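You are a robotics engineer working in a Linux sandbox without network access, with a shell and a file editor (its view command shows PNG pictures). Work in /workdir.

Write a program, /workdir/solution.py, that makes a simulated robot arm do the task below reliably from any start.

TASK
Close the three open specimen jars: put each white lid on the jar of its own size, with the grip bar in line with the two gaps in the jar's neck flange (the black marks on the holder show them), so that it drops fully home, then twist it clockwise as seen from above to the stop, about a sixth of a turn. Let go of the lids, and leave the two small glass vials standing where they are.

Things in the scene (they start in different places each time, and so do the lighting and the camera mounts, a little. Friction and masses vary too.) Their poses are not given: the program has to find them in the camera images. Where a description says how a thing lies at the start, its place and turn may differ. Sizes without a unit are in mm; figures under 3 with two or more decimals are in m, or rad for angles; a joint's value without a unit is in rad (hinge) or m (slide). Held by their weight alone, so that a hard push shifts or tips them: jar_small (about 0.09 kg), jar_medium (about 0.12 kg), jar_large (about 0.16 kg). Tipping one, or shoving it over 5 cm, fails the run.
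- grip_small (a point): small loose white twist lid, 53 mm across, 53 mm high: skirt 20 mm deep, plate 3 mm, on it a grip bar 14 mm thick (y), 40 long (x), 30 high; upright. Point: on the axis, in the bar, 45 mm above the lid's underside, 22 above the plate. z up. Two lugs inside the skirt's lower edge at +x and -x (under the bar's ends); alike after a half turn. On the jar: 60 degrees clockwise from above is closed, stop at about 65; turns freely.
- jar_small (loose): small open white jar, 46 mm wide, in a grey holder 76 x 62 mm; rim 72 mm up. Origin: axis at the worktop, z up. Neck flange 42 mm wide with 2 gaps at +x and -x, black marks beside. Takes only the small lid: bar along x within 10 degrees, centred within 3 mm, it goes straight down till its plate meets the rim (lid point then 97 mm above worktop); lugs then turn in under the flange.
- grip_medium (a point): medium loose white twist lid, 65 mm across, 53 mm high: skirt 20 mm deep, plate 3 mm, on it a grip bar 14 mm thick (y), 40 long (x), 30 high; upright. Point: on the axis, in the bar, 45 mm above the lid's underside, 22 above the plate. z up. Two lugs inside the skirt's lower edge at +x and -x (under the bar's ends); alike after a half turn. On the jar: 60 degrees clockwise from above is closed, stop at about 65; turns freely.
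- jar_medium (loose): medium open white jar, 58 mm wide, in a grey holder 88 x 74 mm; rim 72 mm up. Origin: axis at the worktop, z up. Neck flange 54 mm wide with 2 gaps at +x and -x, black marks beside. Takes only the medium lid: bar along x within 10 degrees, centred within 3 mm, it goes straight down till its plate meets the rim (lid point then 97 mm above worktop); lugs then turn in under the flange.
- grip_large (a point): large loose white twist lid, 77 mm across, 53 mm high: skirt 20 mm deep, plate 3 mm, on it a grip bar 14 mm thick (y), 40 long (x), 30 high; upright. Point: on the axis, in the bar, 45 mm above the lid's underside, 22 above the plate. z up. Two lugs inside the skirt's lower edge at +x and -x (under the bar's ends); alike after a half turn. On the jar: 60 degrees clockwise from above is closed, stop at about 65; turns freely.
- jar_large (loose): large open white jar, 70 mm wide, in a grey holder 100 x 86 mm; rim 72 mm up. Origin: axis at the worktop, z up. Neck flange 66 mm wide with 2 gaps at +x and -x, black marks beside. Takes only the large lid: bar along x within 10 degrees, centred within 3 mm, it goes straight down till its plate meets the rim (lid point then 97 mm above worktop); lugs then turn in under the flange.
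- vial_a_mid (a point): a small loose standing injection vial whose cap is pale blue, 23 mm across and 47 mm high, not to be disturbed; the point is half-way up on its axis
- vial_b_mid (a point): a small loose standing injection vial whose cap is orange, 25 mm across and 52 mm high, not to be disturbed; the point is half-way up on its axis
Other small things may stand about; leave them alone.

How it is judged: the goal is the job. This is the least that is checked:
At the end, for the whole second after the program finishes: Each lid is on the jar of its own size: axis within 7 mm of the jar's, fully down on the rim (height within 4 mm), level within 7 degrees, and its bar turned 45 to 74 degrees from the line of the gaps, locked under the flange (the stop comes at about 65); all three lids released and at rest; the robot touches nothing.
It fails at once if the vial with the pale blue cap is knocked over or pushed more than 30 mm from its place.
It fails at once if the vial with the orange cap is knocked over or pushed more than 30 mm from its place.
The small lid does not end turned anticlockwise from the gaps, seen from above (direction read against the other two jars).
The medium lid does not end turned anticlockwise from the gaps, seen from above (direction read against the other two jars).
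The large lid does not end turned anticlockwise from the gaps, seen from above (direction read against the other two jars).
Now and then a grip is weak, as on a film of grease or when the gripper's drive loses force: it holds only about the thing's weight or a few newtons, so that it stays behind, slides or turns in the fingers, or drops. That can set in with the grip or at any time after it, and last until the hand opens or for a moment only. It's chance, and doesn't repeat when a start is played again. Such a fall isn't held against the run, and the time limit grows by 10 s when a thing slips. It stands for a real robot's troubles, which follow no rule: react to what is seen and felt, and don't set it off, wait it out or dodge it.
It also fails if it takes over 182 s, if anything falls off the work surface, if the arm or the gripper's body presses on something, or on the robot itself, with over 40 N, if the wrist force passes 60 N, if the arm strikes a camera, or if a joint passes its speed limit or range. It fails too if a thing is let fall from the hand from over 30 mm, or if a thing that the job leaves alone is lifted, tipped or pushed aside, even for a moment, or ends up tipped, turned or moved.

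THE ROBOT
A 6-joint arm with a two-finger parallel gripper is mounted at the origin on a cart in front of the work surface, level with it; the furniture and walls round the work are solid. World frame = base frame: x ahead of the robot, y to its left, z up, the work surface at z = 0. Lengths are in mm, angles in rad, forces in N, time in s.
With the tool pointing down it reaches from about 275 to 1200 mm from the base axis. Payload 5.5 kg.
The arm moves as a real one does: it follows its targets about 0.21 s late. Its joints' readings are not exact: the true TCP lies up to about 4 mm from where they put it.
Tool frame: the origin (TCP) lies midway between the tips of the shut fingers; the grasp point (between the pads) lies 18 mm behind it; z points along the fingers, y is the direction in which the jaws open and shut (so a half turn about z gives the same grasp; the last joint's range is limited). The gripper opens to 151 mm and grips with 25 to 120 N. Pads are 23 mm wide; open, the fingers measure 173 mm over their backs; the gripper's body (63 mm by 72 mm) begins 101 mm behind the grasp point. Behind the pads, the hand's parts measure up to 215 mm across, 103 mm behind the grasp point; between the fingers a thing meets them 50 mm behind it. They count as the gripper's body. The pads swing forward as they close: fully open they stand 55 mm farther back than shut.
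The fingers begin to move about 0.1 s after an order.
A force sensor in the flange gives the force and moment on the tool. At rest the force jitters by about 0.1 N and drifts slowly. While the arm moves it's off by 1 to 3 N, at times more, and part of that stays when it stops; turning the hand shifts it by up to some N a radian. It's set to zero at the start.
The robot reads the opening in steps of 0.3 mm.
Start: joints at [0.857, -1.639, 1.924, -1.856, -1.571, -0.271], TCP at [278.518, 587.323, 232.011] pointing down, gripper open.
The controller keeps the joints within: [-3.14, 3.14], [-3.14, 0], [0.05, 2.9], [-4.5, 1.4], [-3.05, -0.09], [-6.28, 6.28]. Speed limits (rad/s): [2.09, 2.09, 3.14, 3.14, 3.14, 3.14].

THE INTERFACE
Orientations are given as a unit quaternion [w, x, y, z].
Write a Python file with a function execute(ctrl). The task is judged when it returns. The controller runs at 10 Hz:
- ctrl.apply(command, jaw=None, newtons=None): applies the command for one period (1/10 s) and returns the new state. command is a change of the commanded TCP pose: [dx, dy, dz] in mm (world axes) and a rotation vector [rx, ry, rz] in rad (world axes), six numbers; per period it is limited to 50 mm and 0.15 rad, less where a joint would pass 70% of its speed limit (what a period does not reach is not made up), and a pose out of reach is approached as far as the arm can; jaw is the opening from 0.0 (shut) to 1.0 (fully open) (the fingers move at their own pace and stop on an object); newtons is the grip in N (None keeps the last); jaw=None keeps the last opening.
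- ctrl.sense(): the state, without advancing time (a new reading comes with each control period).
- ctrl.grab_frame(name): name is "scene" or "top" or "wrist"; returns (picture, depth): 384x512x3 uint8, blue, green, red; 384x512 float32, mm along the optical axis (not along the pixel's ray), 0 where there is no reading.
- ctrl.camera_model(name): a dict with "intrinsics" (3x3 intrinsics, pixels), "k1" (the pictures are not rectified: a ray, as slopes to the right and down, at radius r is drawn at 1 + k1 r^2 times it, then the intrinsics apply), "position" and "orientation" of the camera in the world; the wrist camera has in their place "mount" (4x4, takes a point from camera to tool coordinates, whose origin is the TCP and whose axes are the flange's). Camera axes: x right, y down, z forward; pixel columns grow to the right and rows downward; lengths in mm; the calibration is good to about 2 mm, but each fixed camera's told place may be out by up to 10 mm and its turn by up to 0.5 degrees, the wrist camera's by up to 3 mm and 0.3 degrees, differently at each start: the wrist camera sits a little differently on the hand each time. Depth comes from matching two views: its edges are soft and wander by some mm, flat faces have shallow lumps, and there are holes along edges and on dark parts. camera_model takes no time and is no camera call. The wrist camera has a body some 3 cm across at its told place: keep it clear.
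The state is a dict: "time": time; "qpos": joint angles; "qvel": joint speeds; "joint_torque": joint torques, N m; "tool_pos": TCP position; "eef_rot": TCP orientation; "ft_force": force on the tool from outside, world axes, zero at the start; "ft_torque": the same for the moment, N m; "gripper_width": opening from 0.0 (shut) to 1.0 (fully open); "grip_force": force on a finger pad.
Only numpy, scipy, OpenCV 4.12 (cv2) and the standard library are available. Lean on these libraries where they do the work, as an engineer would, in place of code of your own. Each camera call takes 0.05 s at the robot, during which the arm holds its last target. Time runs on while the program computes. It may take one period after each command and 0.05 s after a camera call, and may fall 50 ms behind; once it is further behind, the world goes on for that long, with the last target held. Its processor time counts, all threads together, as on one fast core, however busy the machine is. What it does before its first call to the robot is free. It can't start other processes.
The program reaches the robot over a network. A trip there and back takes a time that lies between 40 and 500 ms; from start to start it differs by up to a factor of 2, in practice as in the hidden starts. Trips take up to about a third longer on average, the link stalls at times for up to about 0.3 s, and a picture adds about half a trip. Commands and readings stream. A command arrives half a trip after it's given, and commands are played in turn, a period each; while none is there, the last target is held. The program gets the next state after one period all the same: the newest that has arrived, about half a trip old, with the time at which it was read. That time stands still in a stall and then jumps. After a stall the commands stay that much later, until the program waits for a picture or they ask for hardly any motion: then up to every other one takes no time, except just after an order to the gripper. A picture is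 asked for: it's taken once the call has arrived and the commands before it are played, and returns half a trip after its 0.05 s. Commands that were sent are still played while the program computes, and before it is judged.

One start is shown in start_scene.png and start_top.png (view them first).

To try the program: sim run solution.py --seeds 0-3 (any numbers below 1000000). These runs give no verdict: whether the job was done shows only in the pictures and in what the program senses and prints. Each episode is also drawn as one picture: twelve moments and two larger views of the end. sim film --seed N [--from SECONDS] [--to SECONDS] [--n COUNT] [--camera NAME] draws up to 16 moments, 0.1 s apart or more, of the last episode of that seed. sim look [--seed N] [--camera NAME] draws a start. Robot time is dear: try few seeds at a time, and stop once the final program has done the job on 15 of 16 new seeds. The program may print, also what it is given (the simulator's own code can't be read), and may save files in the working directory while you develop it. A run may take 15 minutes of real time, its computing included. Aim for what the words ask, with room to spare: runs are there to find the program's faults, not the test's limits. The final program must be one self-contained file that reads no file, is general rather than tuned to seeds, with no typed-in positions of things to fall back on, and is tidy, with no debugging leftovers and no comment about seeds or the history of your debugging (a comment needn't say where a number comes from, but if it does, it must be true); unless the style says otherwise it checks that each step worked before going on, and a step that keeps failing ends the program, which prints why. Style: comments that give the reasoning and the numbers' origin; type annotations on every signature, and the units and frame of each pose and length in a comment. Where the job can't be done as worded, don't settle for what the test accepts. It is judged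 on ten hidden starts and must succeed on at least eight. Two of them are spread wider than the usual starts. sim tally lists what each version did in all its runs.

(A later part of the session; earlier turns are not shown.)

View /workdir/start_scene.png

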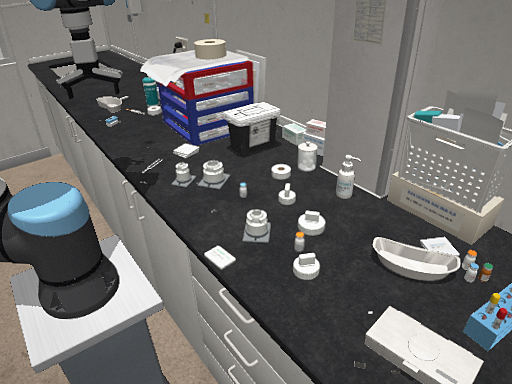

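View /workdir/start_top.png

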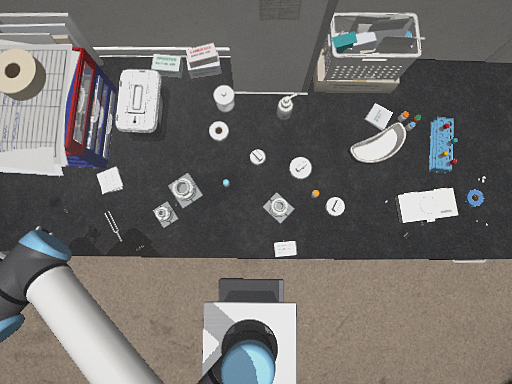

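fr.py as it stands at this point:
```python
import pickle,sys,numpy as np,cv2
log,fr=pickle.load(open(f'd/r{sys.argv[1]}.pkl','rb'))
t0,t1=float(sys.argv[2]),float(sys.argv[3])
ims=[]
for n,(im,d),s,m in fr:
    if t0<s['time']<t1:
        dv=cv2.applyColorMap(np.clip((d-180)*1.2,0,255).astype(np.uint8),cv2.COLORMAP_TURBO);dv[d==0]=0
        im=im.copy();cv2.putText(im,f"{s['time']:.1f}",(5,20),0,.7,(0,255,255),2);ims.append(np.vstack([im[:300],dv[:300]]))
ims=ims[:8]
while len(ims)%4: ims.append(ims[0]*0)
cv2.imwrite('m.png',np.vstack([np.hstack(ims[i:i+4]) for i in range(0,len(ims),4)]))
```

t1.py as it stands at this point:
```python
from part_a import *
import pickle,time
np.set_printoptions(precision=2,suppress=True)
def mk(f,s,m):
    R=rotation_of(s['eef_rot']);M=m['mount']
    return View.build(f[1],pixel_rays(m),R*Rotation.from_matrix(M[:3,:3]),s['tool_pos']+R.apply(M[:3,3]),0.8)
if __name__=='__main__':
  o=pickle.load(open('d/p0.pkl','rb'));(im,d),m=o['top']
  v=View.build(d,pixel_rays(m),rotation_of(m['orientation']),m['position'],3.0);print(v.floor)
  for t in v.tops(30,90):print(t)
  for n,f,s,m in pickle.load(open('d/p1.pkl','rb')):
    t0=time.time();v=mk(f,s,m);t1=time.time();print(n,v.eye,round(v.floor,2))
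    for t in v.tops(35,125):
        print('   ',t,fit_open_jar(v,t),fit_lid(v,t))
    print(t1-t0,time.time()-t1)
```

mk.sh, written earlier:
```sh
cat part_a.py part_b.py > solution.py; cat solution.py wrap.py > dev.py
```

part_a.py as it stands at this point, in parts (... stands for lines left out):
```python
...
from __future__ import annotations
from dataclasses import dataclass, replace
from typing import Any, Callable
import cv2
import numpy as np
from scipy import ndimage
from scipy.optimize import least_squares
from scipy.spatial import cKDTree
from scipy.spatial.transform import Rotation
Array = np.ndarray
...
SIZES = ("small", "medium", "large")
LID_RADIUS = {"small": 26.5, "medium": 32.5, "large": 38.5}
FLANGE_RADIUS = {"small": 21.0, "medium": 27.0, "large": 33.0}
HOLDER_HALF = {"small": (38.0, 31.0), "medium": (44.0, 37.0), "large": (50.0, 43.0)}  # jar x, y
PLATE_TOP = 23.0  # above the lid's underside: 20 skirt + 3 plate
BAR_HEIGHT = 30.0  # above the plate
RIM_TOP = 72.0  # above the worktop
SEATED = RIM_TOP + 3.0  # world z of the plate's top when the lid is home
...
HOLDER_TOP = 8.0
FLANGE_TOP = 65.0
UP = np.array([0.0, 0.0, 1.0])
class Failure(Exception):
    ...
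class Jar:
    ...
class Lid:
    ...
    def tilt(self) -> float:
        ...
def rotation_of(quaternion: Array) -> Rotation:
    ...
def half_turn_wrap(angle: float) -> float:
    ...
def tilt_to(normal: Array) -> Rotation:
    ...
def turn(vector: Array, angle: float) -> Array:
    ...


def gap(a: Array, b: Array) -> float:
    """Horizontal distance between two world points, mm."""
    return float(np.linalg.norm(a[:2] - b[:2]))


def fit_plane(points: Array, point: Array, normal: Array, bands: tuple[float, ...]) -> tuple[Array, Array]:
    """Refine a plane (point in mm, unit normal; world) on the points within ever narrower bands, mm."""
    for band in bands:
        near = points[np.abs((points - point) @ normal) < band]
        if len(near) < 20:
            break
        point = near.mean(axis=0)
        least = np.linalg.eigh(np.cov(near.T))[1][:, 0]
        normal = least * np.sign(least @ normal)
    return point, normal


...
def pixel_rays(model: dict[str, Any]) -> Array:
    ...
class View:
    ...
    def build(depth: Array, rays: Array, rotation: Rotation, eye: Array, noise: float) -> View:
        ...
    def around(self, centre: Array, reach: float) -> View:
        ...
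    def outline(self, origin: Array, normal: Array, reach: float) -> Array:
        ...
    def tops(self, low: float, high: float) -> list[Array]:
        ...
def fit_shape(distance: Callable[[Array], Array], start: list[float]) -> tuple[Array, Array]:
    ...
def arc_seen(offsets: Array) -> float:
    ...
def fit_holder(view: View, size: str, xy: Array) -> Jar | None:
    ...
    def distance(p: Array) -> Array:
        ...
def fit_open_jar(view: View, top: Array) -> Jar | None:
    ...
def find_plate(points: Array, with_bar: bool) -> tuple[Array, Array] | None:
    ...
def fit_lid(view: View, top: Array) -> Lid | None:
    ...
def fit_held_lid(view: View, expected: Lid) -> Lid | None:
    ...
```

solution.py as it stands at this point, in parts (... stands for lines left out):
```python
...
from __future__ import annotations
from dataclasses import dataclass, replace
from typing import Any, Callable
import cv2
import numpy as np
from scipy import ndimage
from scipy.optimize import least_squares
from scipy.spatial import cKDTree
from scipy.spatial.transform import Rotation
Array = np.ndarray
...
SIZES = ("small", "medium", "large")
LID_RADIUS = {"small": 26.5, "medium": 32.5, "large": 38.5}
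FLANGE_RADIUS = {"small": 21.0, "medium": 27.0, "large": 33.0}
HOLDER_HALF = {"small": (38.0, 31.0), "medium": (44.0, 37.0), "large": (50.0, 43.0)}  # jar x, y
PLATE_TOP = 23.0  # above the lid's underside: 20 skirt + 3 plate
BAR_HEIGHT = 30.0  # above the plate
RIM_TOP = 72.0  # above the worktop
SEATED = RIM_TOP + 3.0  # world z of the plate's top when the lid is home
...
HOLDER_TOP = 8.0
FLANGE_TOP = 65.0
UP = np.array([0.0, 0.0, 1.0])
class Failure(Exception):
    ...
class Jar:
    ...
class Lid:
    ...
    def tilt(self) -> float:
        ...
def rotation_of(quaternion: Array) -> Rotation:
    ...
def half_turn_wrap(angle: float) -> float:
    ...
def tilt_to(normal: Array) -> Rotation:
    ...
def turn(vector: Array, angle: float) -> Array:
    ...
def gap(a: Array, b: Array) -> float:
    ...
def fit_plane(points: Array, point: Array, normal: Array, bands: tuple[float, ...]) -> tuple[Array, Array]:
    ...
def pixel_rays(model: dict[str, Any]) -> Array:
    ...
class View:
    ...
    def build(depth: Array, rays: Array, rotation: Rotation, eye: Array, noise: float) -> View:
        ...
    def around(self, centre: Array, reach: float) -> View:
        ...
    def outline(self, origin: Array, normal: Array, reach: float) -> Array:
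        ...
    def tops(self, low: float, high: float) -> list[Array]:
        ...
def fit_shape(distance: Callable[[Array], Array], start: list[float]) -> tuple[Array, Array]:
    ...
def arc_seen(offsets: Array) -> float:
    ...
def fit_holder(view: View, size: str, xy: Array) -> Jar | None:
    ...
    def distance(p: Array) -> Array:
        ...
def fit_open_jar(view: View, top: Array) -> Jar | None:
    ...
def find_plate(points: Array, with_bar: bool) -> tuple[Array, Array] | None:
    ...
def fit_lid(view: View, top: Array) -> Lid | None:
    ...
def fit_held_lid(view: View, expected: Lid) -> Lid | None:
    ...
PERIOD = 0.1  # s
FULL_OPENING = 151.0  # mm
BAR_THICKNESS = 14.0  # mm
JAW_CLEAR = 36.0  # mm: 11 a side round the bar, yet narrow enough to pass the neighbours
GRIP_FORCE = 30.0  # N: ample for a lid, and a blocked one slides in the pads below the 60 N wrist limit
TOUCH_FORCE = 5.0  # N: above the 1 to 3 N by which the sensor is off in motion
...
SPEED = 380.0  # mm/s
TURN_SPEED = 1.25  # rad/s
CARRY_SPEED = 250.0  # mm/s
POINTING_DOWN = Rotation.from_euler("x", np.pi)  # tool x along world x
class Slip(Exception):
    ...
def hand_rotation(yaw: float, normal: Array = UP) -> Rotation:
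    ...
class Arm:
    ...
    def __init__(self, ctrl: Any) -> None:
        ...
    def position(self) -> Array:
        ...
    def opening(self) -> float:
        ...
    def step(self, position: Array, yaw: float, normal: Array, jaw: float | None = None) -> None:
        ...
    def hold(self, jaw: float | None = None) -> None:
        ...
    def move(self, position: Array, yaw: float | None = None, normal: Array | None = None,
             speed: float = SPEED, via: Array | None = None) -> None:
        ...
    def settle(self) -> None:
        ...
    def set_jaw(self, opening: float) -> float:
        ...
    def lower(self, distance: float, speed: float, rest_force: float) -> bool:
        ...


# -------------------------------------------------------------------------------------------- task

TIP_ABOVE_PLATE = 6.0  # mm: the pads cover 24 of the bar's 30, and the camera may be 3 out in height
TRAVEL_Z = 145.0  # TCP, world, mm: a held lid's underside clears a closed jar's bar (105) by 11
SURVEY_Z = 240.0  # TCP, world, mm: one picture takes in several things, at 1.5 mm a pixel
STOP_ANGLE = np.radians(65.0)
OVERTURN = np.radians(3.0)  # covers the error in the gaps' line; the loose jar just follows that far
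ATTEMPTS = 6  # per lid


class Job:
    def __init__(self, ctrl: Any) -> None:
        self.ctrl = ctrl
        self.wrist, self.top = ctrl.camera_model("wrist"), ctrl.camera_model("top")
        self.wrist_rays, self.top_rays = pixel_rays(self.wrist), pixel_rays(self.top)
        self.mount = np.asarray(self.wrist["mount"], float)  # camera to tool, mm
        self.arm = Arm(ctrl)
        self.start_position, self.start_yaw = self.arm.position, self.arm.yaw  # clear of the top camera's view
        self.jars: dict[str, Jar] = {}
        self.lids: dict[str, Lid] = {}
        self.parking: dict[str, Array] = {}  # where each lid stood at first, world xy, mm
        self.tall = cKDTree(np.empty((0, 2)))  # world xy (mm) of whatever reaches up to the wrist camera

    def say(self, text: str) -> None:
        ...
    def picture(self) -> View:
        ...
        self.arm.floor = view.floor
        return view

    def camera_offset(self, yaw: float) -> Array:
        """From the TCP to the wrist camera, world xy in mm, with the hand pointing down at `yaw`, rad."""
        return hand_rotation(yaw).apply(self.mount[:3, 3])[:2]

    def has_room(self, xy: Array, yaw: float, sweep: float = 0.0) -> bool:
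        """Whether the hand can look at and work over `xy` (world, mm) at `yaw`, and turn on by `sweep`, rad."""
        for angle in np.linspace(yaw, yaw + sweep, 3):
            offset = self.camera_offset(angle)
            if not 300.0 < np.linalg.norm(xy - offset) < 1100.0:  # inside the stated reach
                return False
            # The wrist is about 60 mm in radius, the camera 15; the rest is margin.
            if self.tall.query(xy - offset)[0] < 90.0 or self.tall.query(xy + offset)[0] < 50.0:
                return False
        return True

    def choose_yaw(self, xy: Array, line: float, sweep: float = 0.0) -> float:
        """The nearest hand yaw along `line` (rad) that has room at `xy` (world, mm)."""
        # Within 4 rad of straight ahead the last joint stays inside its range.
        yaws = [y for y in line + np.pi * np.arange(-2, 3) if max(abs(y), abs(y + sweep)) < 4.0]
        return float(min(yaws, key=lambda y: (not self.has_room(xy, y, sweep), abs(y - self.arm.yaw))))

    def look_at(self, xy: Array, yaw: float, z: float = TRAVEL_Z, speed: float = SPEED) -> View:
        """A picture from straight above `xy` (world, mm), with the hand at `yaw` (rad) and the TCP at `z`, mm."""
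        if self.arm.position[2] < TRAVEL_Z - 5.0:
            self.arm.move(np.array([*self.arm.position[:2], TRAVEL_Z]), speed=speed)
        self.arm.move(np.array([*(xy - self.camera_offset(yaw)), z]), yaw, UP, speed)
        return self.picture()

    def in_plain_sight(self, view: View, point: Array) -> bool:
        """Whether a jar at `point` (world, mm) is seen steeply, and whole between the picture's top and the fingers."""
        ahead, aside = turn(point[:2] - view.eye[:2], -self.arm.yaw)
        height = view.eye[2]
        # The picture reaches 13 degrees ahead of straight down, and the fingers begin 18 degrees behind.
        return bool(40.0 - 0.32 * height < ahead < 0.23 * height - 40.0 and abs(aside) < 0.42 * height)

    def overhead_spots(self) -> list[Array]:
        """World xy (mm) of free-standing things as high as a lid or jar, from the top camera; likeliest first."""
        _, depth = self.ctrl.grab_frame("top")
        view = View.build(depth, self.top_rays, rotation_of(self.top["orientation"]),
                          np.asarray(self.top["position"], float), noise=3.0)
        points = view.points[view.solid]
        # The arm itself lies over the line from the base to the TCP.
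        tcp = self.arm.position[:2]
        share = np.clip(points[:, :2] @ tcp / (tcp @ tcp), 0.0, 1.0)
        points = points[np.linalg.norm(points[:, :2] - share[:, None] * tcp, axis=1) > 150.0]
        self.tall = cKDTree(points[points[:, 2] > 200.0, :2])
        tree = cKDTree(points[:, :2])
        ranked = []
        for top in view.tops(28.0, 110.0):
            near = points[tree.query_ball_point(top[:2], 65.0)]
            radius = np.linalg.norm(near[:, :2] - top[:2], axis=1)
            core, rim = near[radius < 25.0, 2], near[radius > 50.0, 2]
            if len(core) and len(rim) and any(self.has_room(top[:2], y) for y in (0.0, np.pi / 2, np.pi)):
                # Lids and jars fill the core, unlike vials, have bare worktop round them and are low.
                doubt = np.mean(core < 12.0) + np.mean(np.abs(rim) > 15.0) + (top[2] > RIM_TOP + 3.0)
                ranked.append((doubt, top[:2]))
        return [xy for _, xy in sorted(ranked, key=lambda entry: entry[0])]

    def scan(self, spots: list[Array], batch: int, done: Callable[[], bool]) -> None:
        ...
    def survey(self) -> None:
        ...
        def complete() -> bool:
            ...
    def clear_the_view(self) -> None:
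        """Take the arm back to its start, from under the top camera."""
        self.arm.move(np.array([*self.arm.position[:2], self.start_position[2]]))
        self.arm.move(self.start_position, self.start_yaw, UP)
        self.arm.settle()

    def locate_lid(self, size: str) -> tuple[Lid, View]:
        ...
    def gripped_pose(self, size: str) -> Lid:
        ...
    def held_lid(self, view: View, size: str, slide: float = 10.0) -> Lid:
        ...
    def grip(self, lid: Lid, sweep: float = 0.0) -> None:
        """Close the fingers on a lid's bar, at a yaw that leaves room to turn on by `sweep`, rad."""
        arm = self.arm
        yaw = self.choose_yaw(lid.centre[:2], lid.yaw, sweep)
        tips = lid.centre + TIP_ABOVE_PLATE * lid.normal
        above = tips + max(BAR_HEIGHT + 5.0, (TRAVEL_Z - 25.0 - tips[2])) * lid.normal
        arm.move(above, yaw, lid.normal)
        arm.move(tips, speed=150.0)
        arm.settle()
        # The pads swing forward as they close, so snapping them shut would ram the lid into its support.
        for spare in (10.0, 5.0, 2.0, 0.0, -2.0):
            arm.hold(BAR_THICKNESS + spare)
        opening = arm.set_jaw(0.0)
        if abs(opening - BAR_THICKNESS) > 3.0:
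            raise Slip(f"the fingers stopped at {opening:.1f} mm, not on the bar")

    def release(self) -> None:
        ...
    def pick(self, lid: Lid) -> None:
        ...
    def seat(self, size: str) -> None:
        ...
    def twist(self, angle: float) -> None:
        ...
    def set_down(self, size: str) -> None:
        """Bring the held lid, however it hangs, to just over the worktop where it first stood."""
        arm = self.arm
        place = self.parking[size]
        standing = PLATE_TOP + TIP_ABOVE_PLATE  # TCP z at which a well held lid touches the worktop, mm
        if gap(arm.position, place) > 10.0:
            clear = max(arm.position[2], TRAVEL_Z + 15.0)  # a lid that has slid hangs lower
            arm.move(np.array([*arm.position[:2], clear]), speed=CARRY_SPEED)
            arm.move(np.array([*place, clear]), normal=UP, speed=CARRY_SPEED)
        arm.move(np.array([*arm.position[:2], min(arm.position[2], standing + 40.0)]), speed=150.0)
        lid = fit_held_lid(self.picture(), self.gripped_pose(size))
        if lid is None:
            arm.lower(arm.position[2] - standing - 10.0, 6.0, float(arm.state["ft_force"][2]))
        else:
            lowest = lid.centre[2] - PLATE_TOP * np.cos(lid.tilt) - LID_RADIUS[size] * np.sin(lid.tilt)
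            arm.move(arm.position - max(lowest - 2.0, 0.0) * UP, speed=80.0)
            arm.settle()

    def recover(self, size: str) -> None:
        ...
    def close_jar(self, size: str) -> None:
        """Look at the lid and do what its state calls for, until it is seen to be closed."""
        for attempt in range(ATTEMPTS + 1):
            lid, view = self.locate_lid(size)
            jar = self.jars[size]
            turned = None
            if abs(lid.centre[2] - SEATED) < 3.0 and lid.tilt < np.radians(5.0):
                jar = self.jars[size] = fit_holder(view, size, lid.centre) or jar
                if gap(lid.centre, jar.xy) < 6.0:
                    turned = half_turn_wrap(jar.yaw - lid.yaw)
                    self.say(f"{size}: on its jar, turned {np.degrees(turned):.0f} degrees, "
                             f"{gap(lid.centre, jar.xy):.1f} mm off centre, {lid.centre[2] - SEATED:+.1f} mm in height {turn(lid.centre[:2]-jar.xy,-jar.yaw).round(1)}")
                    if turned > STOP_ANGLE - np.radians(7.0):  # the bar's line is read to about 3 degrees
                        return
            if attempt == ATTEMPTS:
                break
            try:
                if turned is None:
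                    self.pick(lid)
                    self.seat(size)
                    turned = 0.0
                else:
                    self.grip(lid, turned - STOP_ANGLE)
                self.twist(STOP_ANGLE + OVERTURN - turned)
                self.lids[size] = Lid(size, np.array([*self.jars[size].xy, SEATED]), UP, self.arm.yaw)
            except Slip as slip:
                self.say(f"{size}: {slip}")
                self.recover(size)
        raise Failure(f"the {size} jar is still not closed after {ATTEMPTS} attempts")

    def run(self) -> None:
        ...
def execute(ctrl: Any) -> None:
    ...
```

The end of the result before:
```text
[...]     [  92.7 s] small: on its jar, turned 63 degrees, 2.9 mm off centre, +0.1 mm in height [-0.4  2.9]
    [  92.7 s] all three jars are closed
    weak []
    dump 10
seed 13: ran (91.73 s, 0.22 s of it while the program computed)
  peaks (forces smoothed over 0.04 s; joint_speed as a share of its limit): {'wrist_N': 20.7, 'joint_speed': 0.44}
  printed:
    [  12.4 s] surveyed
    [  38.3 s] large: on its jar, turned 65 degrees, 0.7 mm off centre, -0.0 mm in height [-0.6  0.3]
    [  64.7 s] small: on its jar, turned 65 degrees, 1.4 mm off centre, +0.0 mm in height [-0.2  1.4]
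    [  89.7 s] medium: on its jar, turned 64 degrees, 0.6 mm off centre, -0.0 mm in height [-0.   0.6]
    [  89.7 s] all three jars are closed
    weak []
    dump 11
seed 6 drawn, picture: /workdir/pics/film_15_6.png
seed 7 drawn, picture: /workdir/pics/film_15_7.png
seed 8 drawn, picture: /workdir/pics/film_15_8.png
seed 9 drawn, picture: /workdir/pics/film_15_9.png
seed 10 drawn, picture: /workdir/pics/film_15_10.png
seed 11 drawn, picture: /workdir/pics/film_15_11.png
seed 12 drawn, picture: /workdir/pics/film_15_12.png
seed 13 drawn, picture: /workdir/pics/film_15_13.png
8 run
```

```bash
cd /workdir; python3 - <<'E'
b=open('part_b.py').read()
b=b.replace('''        self.tall = cKDTree(np.empty((0, 2)))  # world xy (mm) of whatever reaches up to the wrist camera
''','''        self.obstacles = np.empty((0, 3))  # points (world, mm) on whatever stands higher than the jars will
''')
b=b.replace('''    def has_room(self''','''    def obstacle_height(self, start: Array, end: Array, reach: float) -> float:
        """World z (mm) of the highest obstacle within `reach` of a horizontal line (world, mm), else 0."""
        near = distance_to_line(self.obstacles, start, end) < reach
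        return float(self.obstacles[near, 2].max(initial=0.0))

    def has_room(self''')
i=b.index("        for angle in np.linspace(yaw, yaw + sweep, 3):"); j=b.index("    def choose_yaw")
b=b[:i]+'''        for angle in np.linspace(yaw, yaw + sweep, 3):
            looking, camera = xy - self.camera_offset(angle), xy + self.camera_offset(angle)
            if not 300.0 < np.linalg.norm(looking) < 1100.0:  # inside the stated reach
                return False
            # The wrist (about 60 mm in radius) and the camera (15) never come lower than 230 mm.
            if (self.obstacle_height(looking, looking, 90.0) > 200.0 or self.obstacle_height(camera, camera, 50.0) > 200.0
                    or self.obstacle_height(looking, looking, HAND_REACH) > 0.0):
                return False
        return True

'''+b[j:]
i=b.index("    def look_at("); j=b.index("    def in_plain_sight")
b=b[:i]+'''    def travel(self, xy: Array, yaw: float, z: float = TRAVEL_Z, speed: float = SPEED) -> None:
        """Take the TCP to `xy` and `z` (world, mm), or higher if an obstacle is on the way, pointing down at `yaw`, rad."""
        arm = self.arm
        clear = self.obstacle_height(arm.position, xy, HAND_REACH) + 50.0  # a lid hangs 29 mm below the TCP
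        safe = max(min(z, TRAVEL_Z), clear)
        if arm.position[2] < safe - 5.0:
            arm.move(np.array([*arm.position[:2], safe]), speed=speed)
        arm.move(np.array([*xy, max(z, clear)]), yaw, UP, speed)

    def look_at(self, xy: Array, yaw: float, z: float = TRAVEL_Z, speed: float = SPEED) -> View:
        """A picture from straight above `xy` (world, mm), with the hand at `yaw` (rad) and the TCP at `z`, mm."""
        self.travel(xy - self.camera_offset(yaw), yaw, z, speed)
        return self.picture()

'''+b[j:]
i=b.index("        # The arm itself lies over"); j=b.index("        tree = cKDTree(points")
b=b[:i]+'''        # The arm itself lies over the line from the base to the TCP.
        points = points[distance_to_line(points, np.zeros(2), self.arm.position) > 150.0]
        self.obstacles = points[points[:, 2] > SEATED + BAR_HEIGHT + 5.0]
'''+b[j:]
b=b.replace('''        self.arm.move(np.array([*self.arm.position[:2], self.start_position[2]]))
        self.arm.move(self.start_position, self.start_yaw, UP)
''','''        self.travel(self.start_position[:2], self.start_yaw, self.start_position[2])
''')
b=b.replace('''        above = tips + max(BAR_HEIGHT + 5.0, (TRAVEL_Z - 25.0 - tips[2])) * lid.normal
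        arm.move(above, yaw, lid.normal)
''','''        above = tips + max(BAR_HEIGHT + 5.0, (SEATED + BAR_HEIGHT + 15.0 - tips[2]) / lid.normal[2]) * lid.normal
        self.travel(above[:2], yaw, above[2])
        if lid.tilt > np.radians(3.0):  # less is noise in the plate's fit
            arm.move(above, normal=lid.normal)
''')
b=b.replace('''            clear = max(arm.position[2], TRAVEL_Z + 15.0)  # a lid that has slid hangs lower
            arm.move(np.array([*arm.position[:2], clear]), speed=CARRY_SPEED)
            arm.move(np.array([*place, clear]), normal=UP, speed=CARRY_SPEED)
''','''            clear = max(arm.position[2], TRAVEL_Z + 15.0)  # a lid that has slid hangs lower
            arm.move(np.array([*arm.position[:2], clear]), speed=CARRY_SPEED)
            self.travel(place, arm.yaw, clear, CARRY_SPEED)
''')
b=b.replace("STOP_ANGLE = np","HAND_REACH = 65.0  # mm round the TCP: the largest lid or the fingers' backs (about 50), and a margin\nSTOP_ANGLE = np")
b=b.replace("""                jar = self.jars[size] = fit_holder(view, size, lid.centre) or jar
""","""                old=jar.yaw
                jar = self.jars[size] = fit_holder(view, size, lid.centre) or jar
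                self.say(f"jar turned {np.degrees(half_turn_wrap(jar.yaw-old)):.1f} at {jar.xy.round()}")
""")
open('part_b.py','w').write(b)
a=open('part_a.py').read()
a=a.replace('''def fit_plane(''','''def distance_to_line(points: Array, start: Array, end: Array) -> Array:
    """Horizontal distance of each point from the segment between two others (all world, mm)."""
    offsets, line = points[:, :2] - start[:2], end[:2] - start[:2]
    share = np.clip(offsets @ line / (line @ line + 1e-9), 0.0, 1.0)
    return np.linalg.norm(offsets - share[:, None] * line, axis=1)


def fit_plane(''')
open('part_a.py','w').write(a)
E
sh mk.sh
cat > inj.py <<'E'

# fault injection (development only)
_pick,_seat,_twist,_step=Job.pick,Job.seat,Job.twist,Arm.step
G=dict(n=0,arm=None,open=0,fault=None)
def pick(self,lid):
    G['fault']=FAULTS[G['n']] if G['n']<len(FAULTS) else None; G['n']+=1; G['k']=0; G['job']=self; G['size']=lid.size
    self.say(f"PICK {lid} fault {G['fault']}")
    _pick(self,lid)
def step(self,position,yaw,normal,jaw=None):
    f=G['fault']
    if self.carrying and f:
        jar=G['job'].jars[G['size']]
        if position[2]>140: G['k']+=1
        if (f=='stay' or (f=='drop' and G['k']==9) or (f=='over' and gap(position,jar.xy)<4 and position[2]<118)
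            or (f=='edge' and 6<gap(position,jar.xy)<16 and position[2]<143 and G['k']>5)):
            G['open']=6; G['fault']=None; print('INJECT',f,self.state['time'])
    if G['open']:
        G['open']-=1; jaw=17.0 if G['open'] else 0.0
    _step(self,position,yaw,normal,jaw)
_fh=fit_holder
def fit_holder(view,size,xy):
    j=_fh(view,size,xy)
    if j and G['fault']=='block' and G['job'].arm.carrying: j.yaw+=0.6
    return j
def twist(self,a):
    if G['fault']=='short': a*=0.4; G['fault']=None
    _twist(self,a)
Job.pick,Job.twist,Arm.step=pick,twist,step
E
(cat dev.py; echo "FAULTS=['stay','short','block',None,'over']"; cat inj.py) > inj1.py
(cat dev.py; echo "FAULTS=['drop',None,'edge',None,'drop']"; cat inj.py) > inj2.py
sim run inj1.py --seeds 14 | grep -v -E "over:|touched True|seated"; sim run inj2.py --seeds 15-16 | grep -v -E "over:|touched True|seated"
```

```text
seed 14: ran (131.39 s, 1.43 s of it while the program computed)
  peaks (forces smoothed over 0.04 s; joint_speed as a share of its limit): {'wrist_N': 20.36, 'joint_speed': 0.44}
  printed:
    [  13.7 s] surveyed
    [  16.8 s] PICK Lid(size='medium', centre=array([ 560.12, -334.82,   23.12]), normal=array([-0.,  0.,  1.]), yaw=-1.3867490875563027) fault stay
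    INJECT stay 21.3833
    [  22.7 s] held [ -0.5  -1.9 -22.5] tilt 0.1
    [  22.7 s] medium: the lid has moved in the hand (23 mm, 0 degrees)
    [  27.3 s] PICK Lid(size='medium', centre=array([ 559.36, -334.96,   23.03]), normal=array([-0.,  0.,  1.]), yaw=-1.369542373695229) fault short
    [  33.2 s] held [-0.4 -2.   0.7] tilt 0.3
    [  37.3 s] held [ 1.2 -0.8  0.1] tilt 0.4
    [  39.6 s] held [ 1.3 -0.5  0.2] tilt 0.2
    [  45.7 s] held [ 1.1 -0.7  0.1] tilt 0.5
    [  50.7 s] jar turned 0.6 at [564. -88.]
    [  50.7 s] medium: on its jar, turned 26 degrees, 0.3 mm off centre, +0.5 mm in height [-0.1  0.3]
    [  59.5 s] jar turned -3.6 at [563. -88.]
    [  59.5 s] medium: on its jar, turned 64 degrees, 0.9 mm off centre, +0.5 mm in height [ 0.1 -0.9]
    [  62.3 s] PICK Lid(size='small', centre=array([494.62, 126.11,  23.13]), normal=array([-0.,  0.,  1.]), yaw=-0.13124363291007235) fault block
    [  68.0 s] held [-0.5 -0.   0.4] tilt 0.6
    [  75.0 s] held [-2.7 -1.   0.8] tilt 0.5
    [  77.3 s] held [-2.6 -0.4  0.8] tilt 0.1
    [  79.7 s] small: the lid is blocked 14 mm above its seat
    [  89.0 s] PICK Lid(size='small', centre=array([492.05, 124.34,  23.21]), normal=array([ 0.01, -0.  ,  1.  ]), yaw=1.3513821816157074) fault None
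    [  94.9 s] held [0.2 0.  0.2] tilt 0.5
    [  98.0 s] held [-0.3 -0.3  0.5] tilt 0.8
    [ 100.3 s] held [-0.1 -1.1  0.2] tilt 0.4
    [ 106.7 s] held [-0.3 -1.2  0.3] tilt 0.2
    [ 112.5 s] jar turned -3.1 at [566. 345.]
    [ 112.5 s] small: on its jar, turned 62 degrees, 0.6 mm off centre, +0.5 mm in height [ 0.1 -0.6]
    [ 115.0 s] PICK Lid(size='large', centre=array([370.55, 361.69,  23.07]), normal=array([-0., -0.,  1.]), yaw=-1.1591325844589875) fault over
    [ 120.7 s] held [-0.4 -1.5  0.3] tilt 0.1
    [ 127.0 s] held [-0.3 -1.2  0.2] tilt 0.0
    INJECT over 128.1417
    [ 129.3 s] large: the lid left the fingers
    [ 129.7 s] giving up: the gripper does not open
    weak []
    dump 13
seed 14 drawn, picture: /workdir/pics/film_16_14.png
1 run
seed 15: ran (128.86 s, 1.82 s of it while the program computed)
  peaks (forces smoothed over 0.04 s; joint_speed as a share of its limit): {'wrist_N': 16.46, 'joint_speed': 0.49}
  printed:
    [  15.5 s] surveyed
    [  18.1 s] PICK Lid(size='medium', centre=array([468.53,   3.24,  22.92]), normal=array([ 0., -0.,  1.]), yaw=-0.4404306805873013) fault drop
    [  23.2 s] held [ 0.1  1.4 -0.4] tilt 0.3
    INJECT drop 25.05
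    [  26.1 s] medium: the lid left the fingers
    [  32.6 s] PICK Lid(size='medium', centre=array([428.25, -54.11,  22.92]), normal=array([ 0., -0.,  1.]), yaw=-0.08535997316979405) fault None
    [  37.9 s] held [-0.2  2.  -0.4] tilt 0.4
    [  41.3 s] held [ 0.4  3.1 -0.5] tilt 0.5
    [  43.3 s] held [ 0.1  3.2 -0.5] tilt 0.4
    [  49.4 s] held [ 0.3  3.2 -0.5] tilt 0.4
    [  54.7 s] jar turned -3.6 at [ 404. -239.]
    [  54.7 s] medium: on its jar, turned 62 degrees, 1.7 mm off centre, -0.1 mm in height [-0.   1.7]
    [  57.1 s] PICK Lid(size='large', centre=array([ 623.96, -173.88,   22.94]), normal=array([ 0., -0.,  1.]), yaw=0.28353004803113446) fault edge
    [  62.2 s] held [ 0.8  2.6 -9.8] tilt 1.5
    [  62.2 s] large: the lid has moved in the hand (10 mm, 1 degrees)
    [  62.7 s] large: the lid left the fingers
    [  65.5 s] PICK Lid(size='large', centre=array([ 624.23, -169.81,   22.95]), normal=array([ 0.01, -0.  ,  1.  ]), yaw=0.29813326547697194) fault None
    [  70.5 s] held [-0.1  2.4 -0.5] tilt 0.3
    [  74.2 s] held [-0.4  2.5 -0.5] tilt 0.2
    [  76.3 s] held [-0.5  2.5 -0.4] tilt 0.3
    [  82.0 s] held [-0.5  2.6 -0.4] tilt 0.3
    [  87.3 s] jar turned -3.0 at [654. 182.]
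    [  87.3 s] large: on its jar, turned 64 degrees, 1.4 mm off centre, -0.1 mm in height [-0.1  1.4]
    [  90.2 s] PICK Lid(size='small', centre=array([547.94,  64.71,  23.05]), normal=array([-0., -0.,  1.]), yaw=1.5508795929137715) fault drop
    [  95.3 s] held [ 0.5  1.4 -0.9] tilt 0.8
    INJECT drop 97.175
    [  98.2 s] small: the lid left the fingers
    [ 126.9 s] giving up: cannot find the small lid standing upright
    weak [[62.2, 62.7, 0], [96.3, 97.2, 17]]
    dump 15
seed 16: ran (73.27 s, 1.74 s of it while the program computed)
  peaks (forces smoothed over 0.04 s; joint_speed as a share of its limit): {'wrist_N': 6.06, 'joint_speed': 0.49}
  printed:
    [  29.0 s] surveyed
    [  31.3 s] PICK Lid(size='small', centre=array([487.83, 252.76,  22.87]), normal=array([-0., -0.,  1.]), yaw=-0.13946182501914173) fault drop
    [  36.5 s] held [ 0.4  0.1 -0.8] tilt 0.4
    INJECT drop 38.375
    [  39.5 s] small: the lid left the fingers
    [  71.5 s] giving up: cannot find the small lid standing upright
    weak []
    dump 14
seed 15 drawn, picture: /workdir/pics/film_18_15.png
seed 16 drawn, picture: /workdir/pics/film_18_16.png
2 run
```

```bash
cd /workdir; python3 fr.py 15 96 127; cp m.png m2.png; python3 fr.py 14 37 72; sim film --seed 16 --from 38.2 --to 39.7 --n 16 --camera wrist
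```

View /workdir/m2.png

View /workdir/m.png

```text
picture: /workdir/pics/part_0_16.png
```

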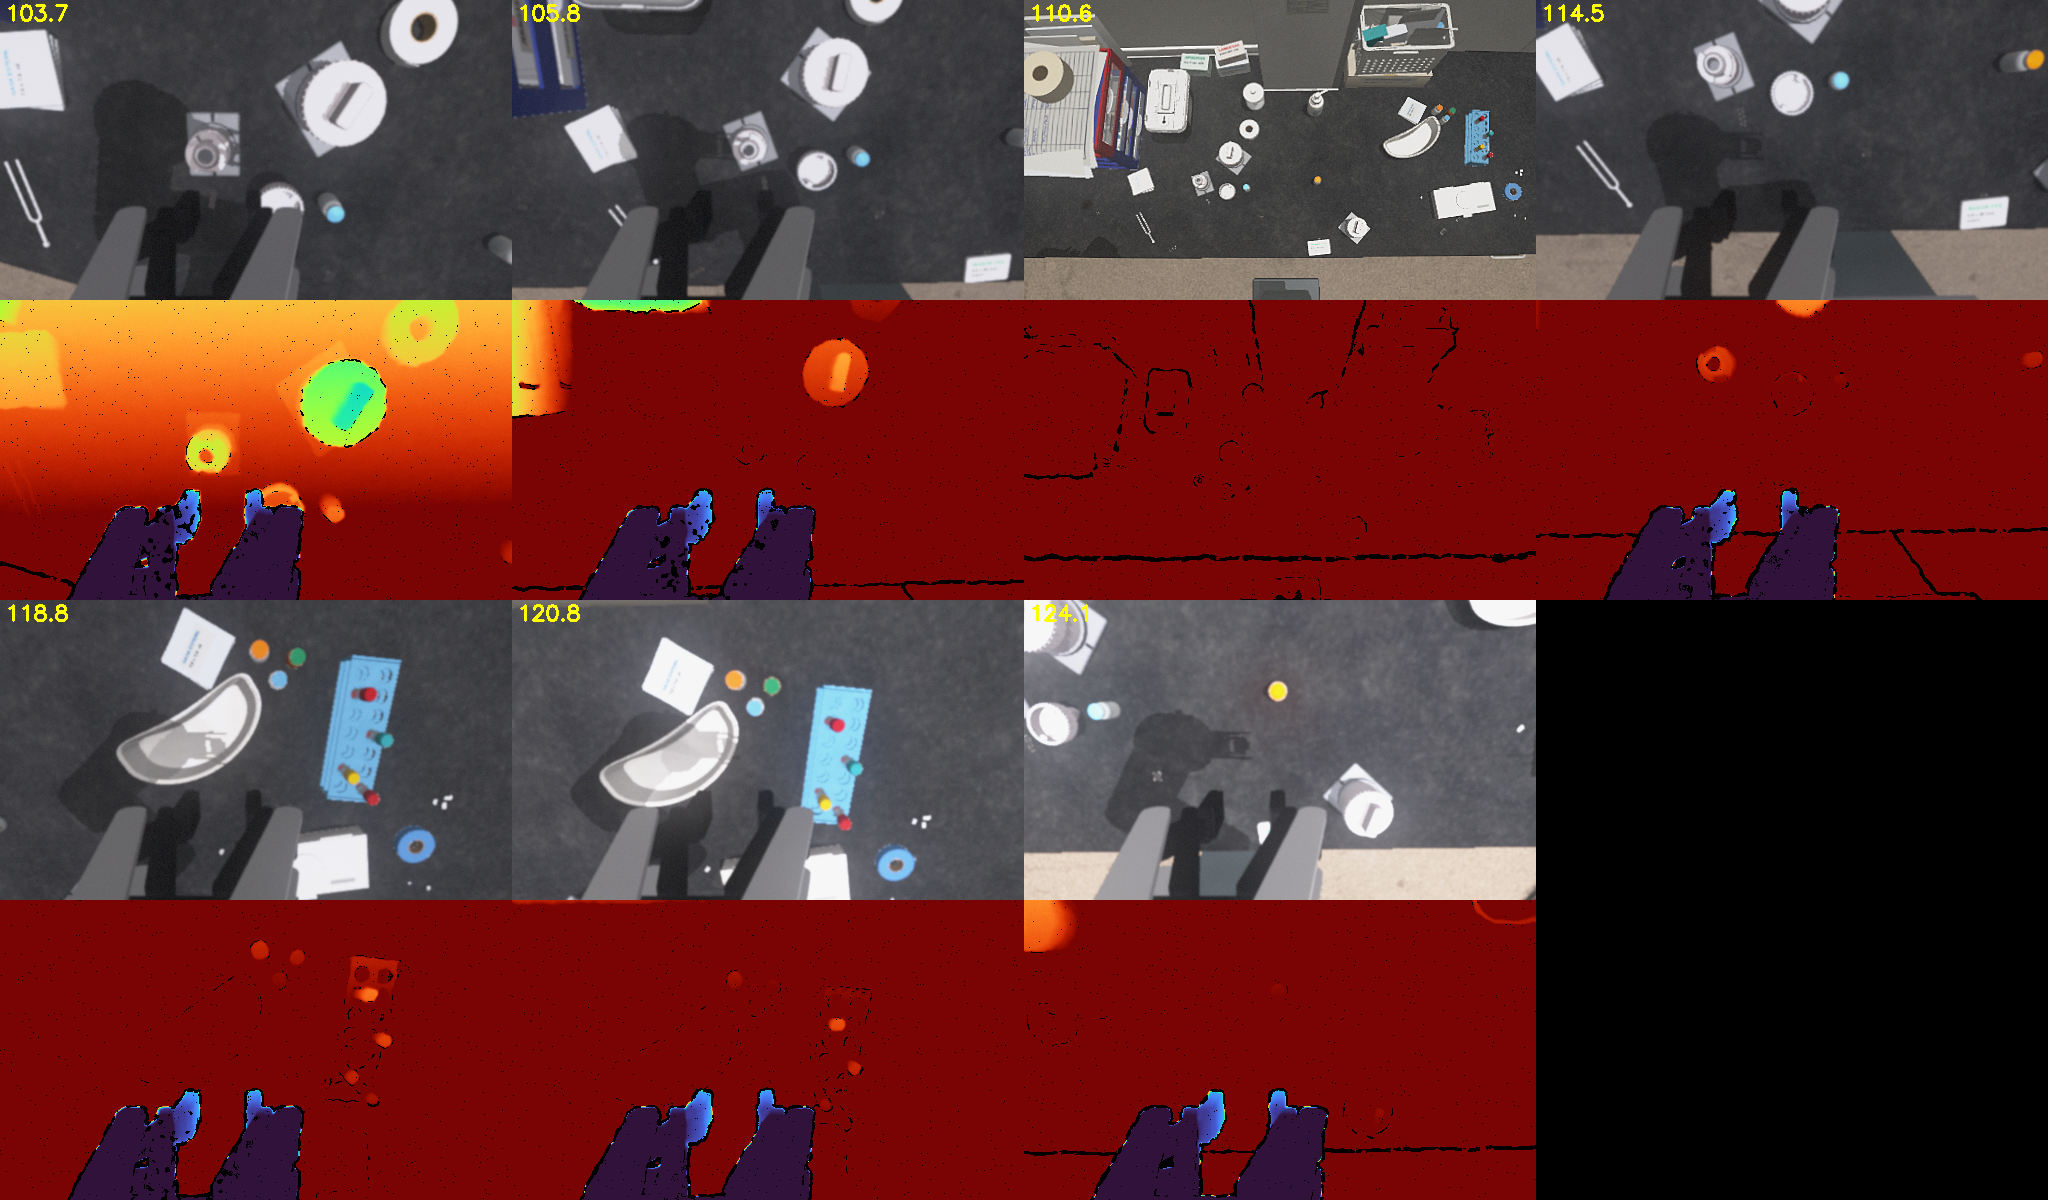

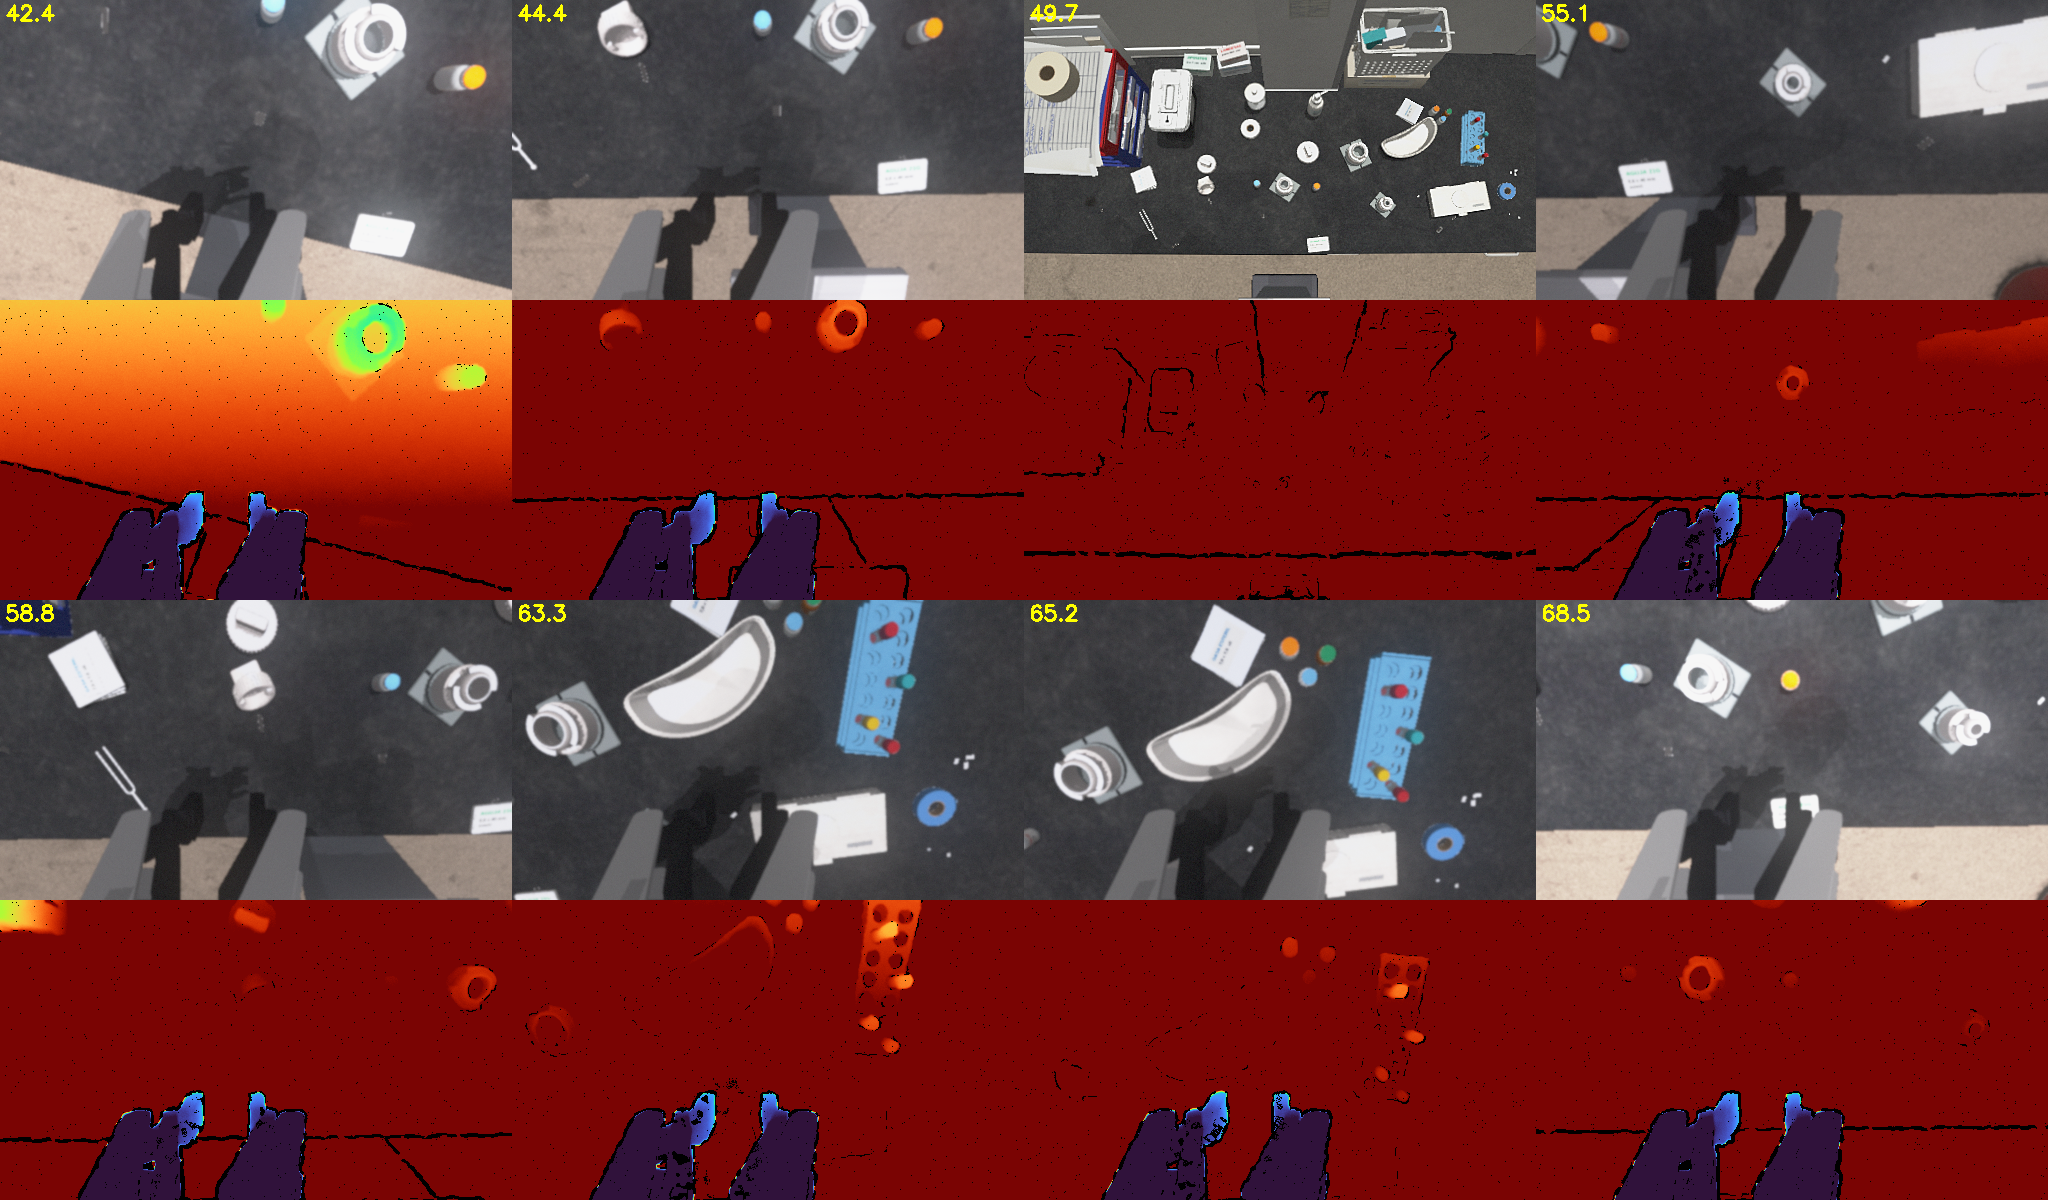

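```bash
cd /workdir; cat > t4.py <<'E'
import pickle,sys,numpy as np
from solution import *
from t1 import mk
np.set_printoptions(precision=0,suppress=True,linewidth=200)
class C:
    def __init__(s,log,fr): s.log=log;s.fr=fr
    def sense(s): return s.log[0][2]
    def camera_model(s,n): return [m for k,f,st,m in s.fr if k==n][0]
    def grab_frame(s,n): return s.fr[0][1]
for r in sys.argv[1:]:
    log,fr=pickle.load(open(f'd/r{r}.pkl','rb'))
    j=Job(C(log,fr)); sp=j.overhead_spots()
    things=[];n=0;miss=[]
    for k,f,s,m in fr[1:]:
        if k!='wrist' or s['tool_pos'][2]<200: break
        v=mk(f,s,m);n+=1;x=rotation_of(s['eef_rot']).as_matrix()[:,0];j.arm.yaw=np.arctan2(x[1],x[0])
        for t in v.tops(35,135):
            if j.in_plain_sight(v,t):
                th=fit_lid(v,t) or fit_open_jar(v,t)
                if th: things.append((t,type(th).__name__[0]+th.size[0]))
                else: miss.append(t)
    lab=[''.join(sorted({l for t,l in things if gap(t,p)<30})) or str(p) for p in sp]
    real=[t for t,l in things]
    print(r,n,'looks',lab[:9],'missed',[m for m in miss if any(gap(m,t)<20 for t in real)],'min gap',round(min(gap(a,b) for a in real for b in real if gap(a,b)>25)))
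E
python3 t4.py $(seq 0 15)
```

```text
0 5 looks ['Lm', 'Jm', 'Ll', 'Jl', 'Js', 'Ls', '[ 776. -534.]', '[ 792. -582.]', '[ 729. -541.]'] missed [array([523., 189.,  66.])] min gap 145
1 5 looks ['Ll', 'Lm', 'Js', 'Jm', 'Jl', 'Ls', '[ 777. -542.]', '[ 784. -577.]', '[ 810. -601.]'] missed [] min gap 153
2 4 looks ['Lm', 'Ll', 'Jm', 'Js', 'Jl', 'Ls', '[ 740. -532.]', '[ 802. -598.]', '[ 771. -568.]'] missed [] min gap 121
3 6 looks ['Lm', 'Ll', 'Jm', 'Js', 'Jl', 'Ls', '[ 791. -585.]', '[ 728. -542.]', '[537.  73.]'] missed [] min gap 152
4 5 looks ['Lm', 'Ll', 'Jm', 'Js', 'Jl', 'Ls', '[ 767. -538.]', '[ 569. -139.]', '[ 795. -583.]'] missed [] min gap 124
5 4 looks ['Jm', 'Ll', 'Lm', 'Js', 'Jl', 'Ls', '[ 757. -538.]', '[552. 153.]', '[ 805. -597.]'] missed [array([ 602., -162.,   52.])] min gap 128
6 4 looks ['Jm', 'Lm', 'Ll', 'Jl', 'Js', 'Ls', '[ 772. -533.]', '[ 785. -569.]', '[ 808. -592.]'] missed [] min gap 127
7 5 looks ['Js', 'Lm', 'Ll', 'Jm', 'Jl', 'Ls', '[ 761. -547.]', '[ 797. -596.]', '[497. 125.]'] missed [] min gap 142
8 5 looks ['Js', 'Lm', 'Jm', 'Ll', 'Jl', 'Ls', '[761. 129.]', '[ 751. -541.]', '[ 664. -504.]'] missed [] min gap 133
9 4 looks ['Lm', 'Jm', 'Jl', 'Ll', 'Ls', 'Js', '[ 767. -545.]', '[ 794. -593.]', '[512. -94.]'] missed [] min gap 113
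10 5 looks ['Jm', 'Ll', 'Lm', 'Jl', 'Js', 'Ls', '[ 763. -533.]', '[526. -69.]', '[ 800. -600.]'] missed [] min gap 121
11 5 looks ['Ll', 'Lm', 'Jm', 'Jl', 'Js', 'Ls', '[ 761. -543.]', '[ 780. -577.]', '[ 598. -101.]'] missed [] min gap 135
12 5 looks ['Lm', 'Jm', 'Ll', 'Jl', 'Js', 'Ls', '[ 772. -534.]', '[ 773. -573.]', '[688. -10.]'] missed [] min gap 162
13 5 looks ['Ll', 'Jm', 'Js', 'Lm', 'Jl', 'Ls', '[ 781. -519.]', '[ 784. -561.]', '[ 806. -584.]'] missed [] min gap 143
14 8 looks ['Js', 'Jm', 'Lm', 'Ll', 'Jl', 'Ls', '[728. 100.]', '[ 787. -590.]', '[ 527. -117.]'] missed [array([486., 252.,  51.]), array([549.,  -4.,  66.])] min gap 136
15 5 looks ['Jm', 'Lm', 'Ls', 'Ll', 'Jl', 'Js', '[ 774. -540.]', '[ 804. -588.]', '[ 568. -113.]'] missed [array([471.,   3.,  50.]), array([549.,  75.,  50.]), array([564., 290.,  62.]), array([673., 174.,  67.])] min gap 101
```

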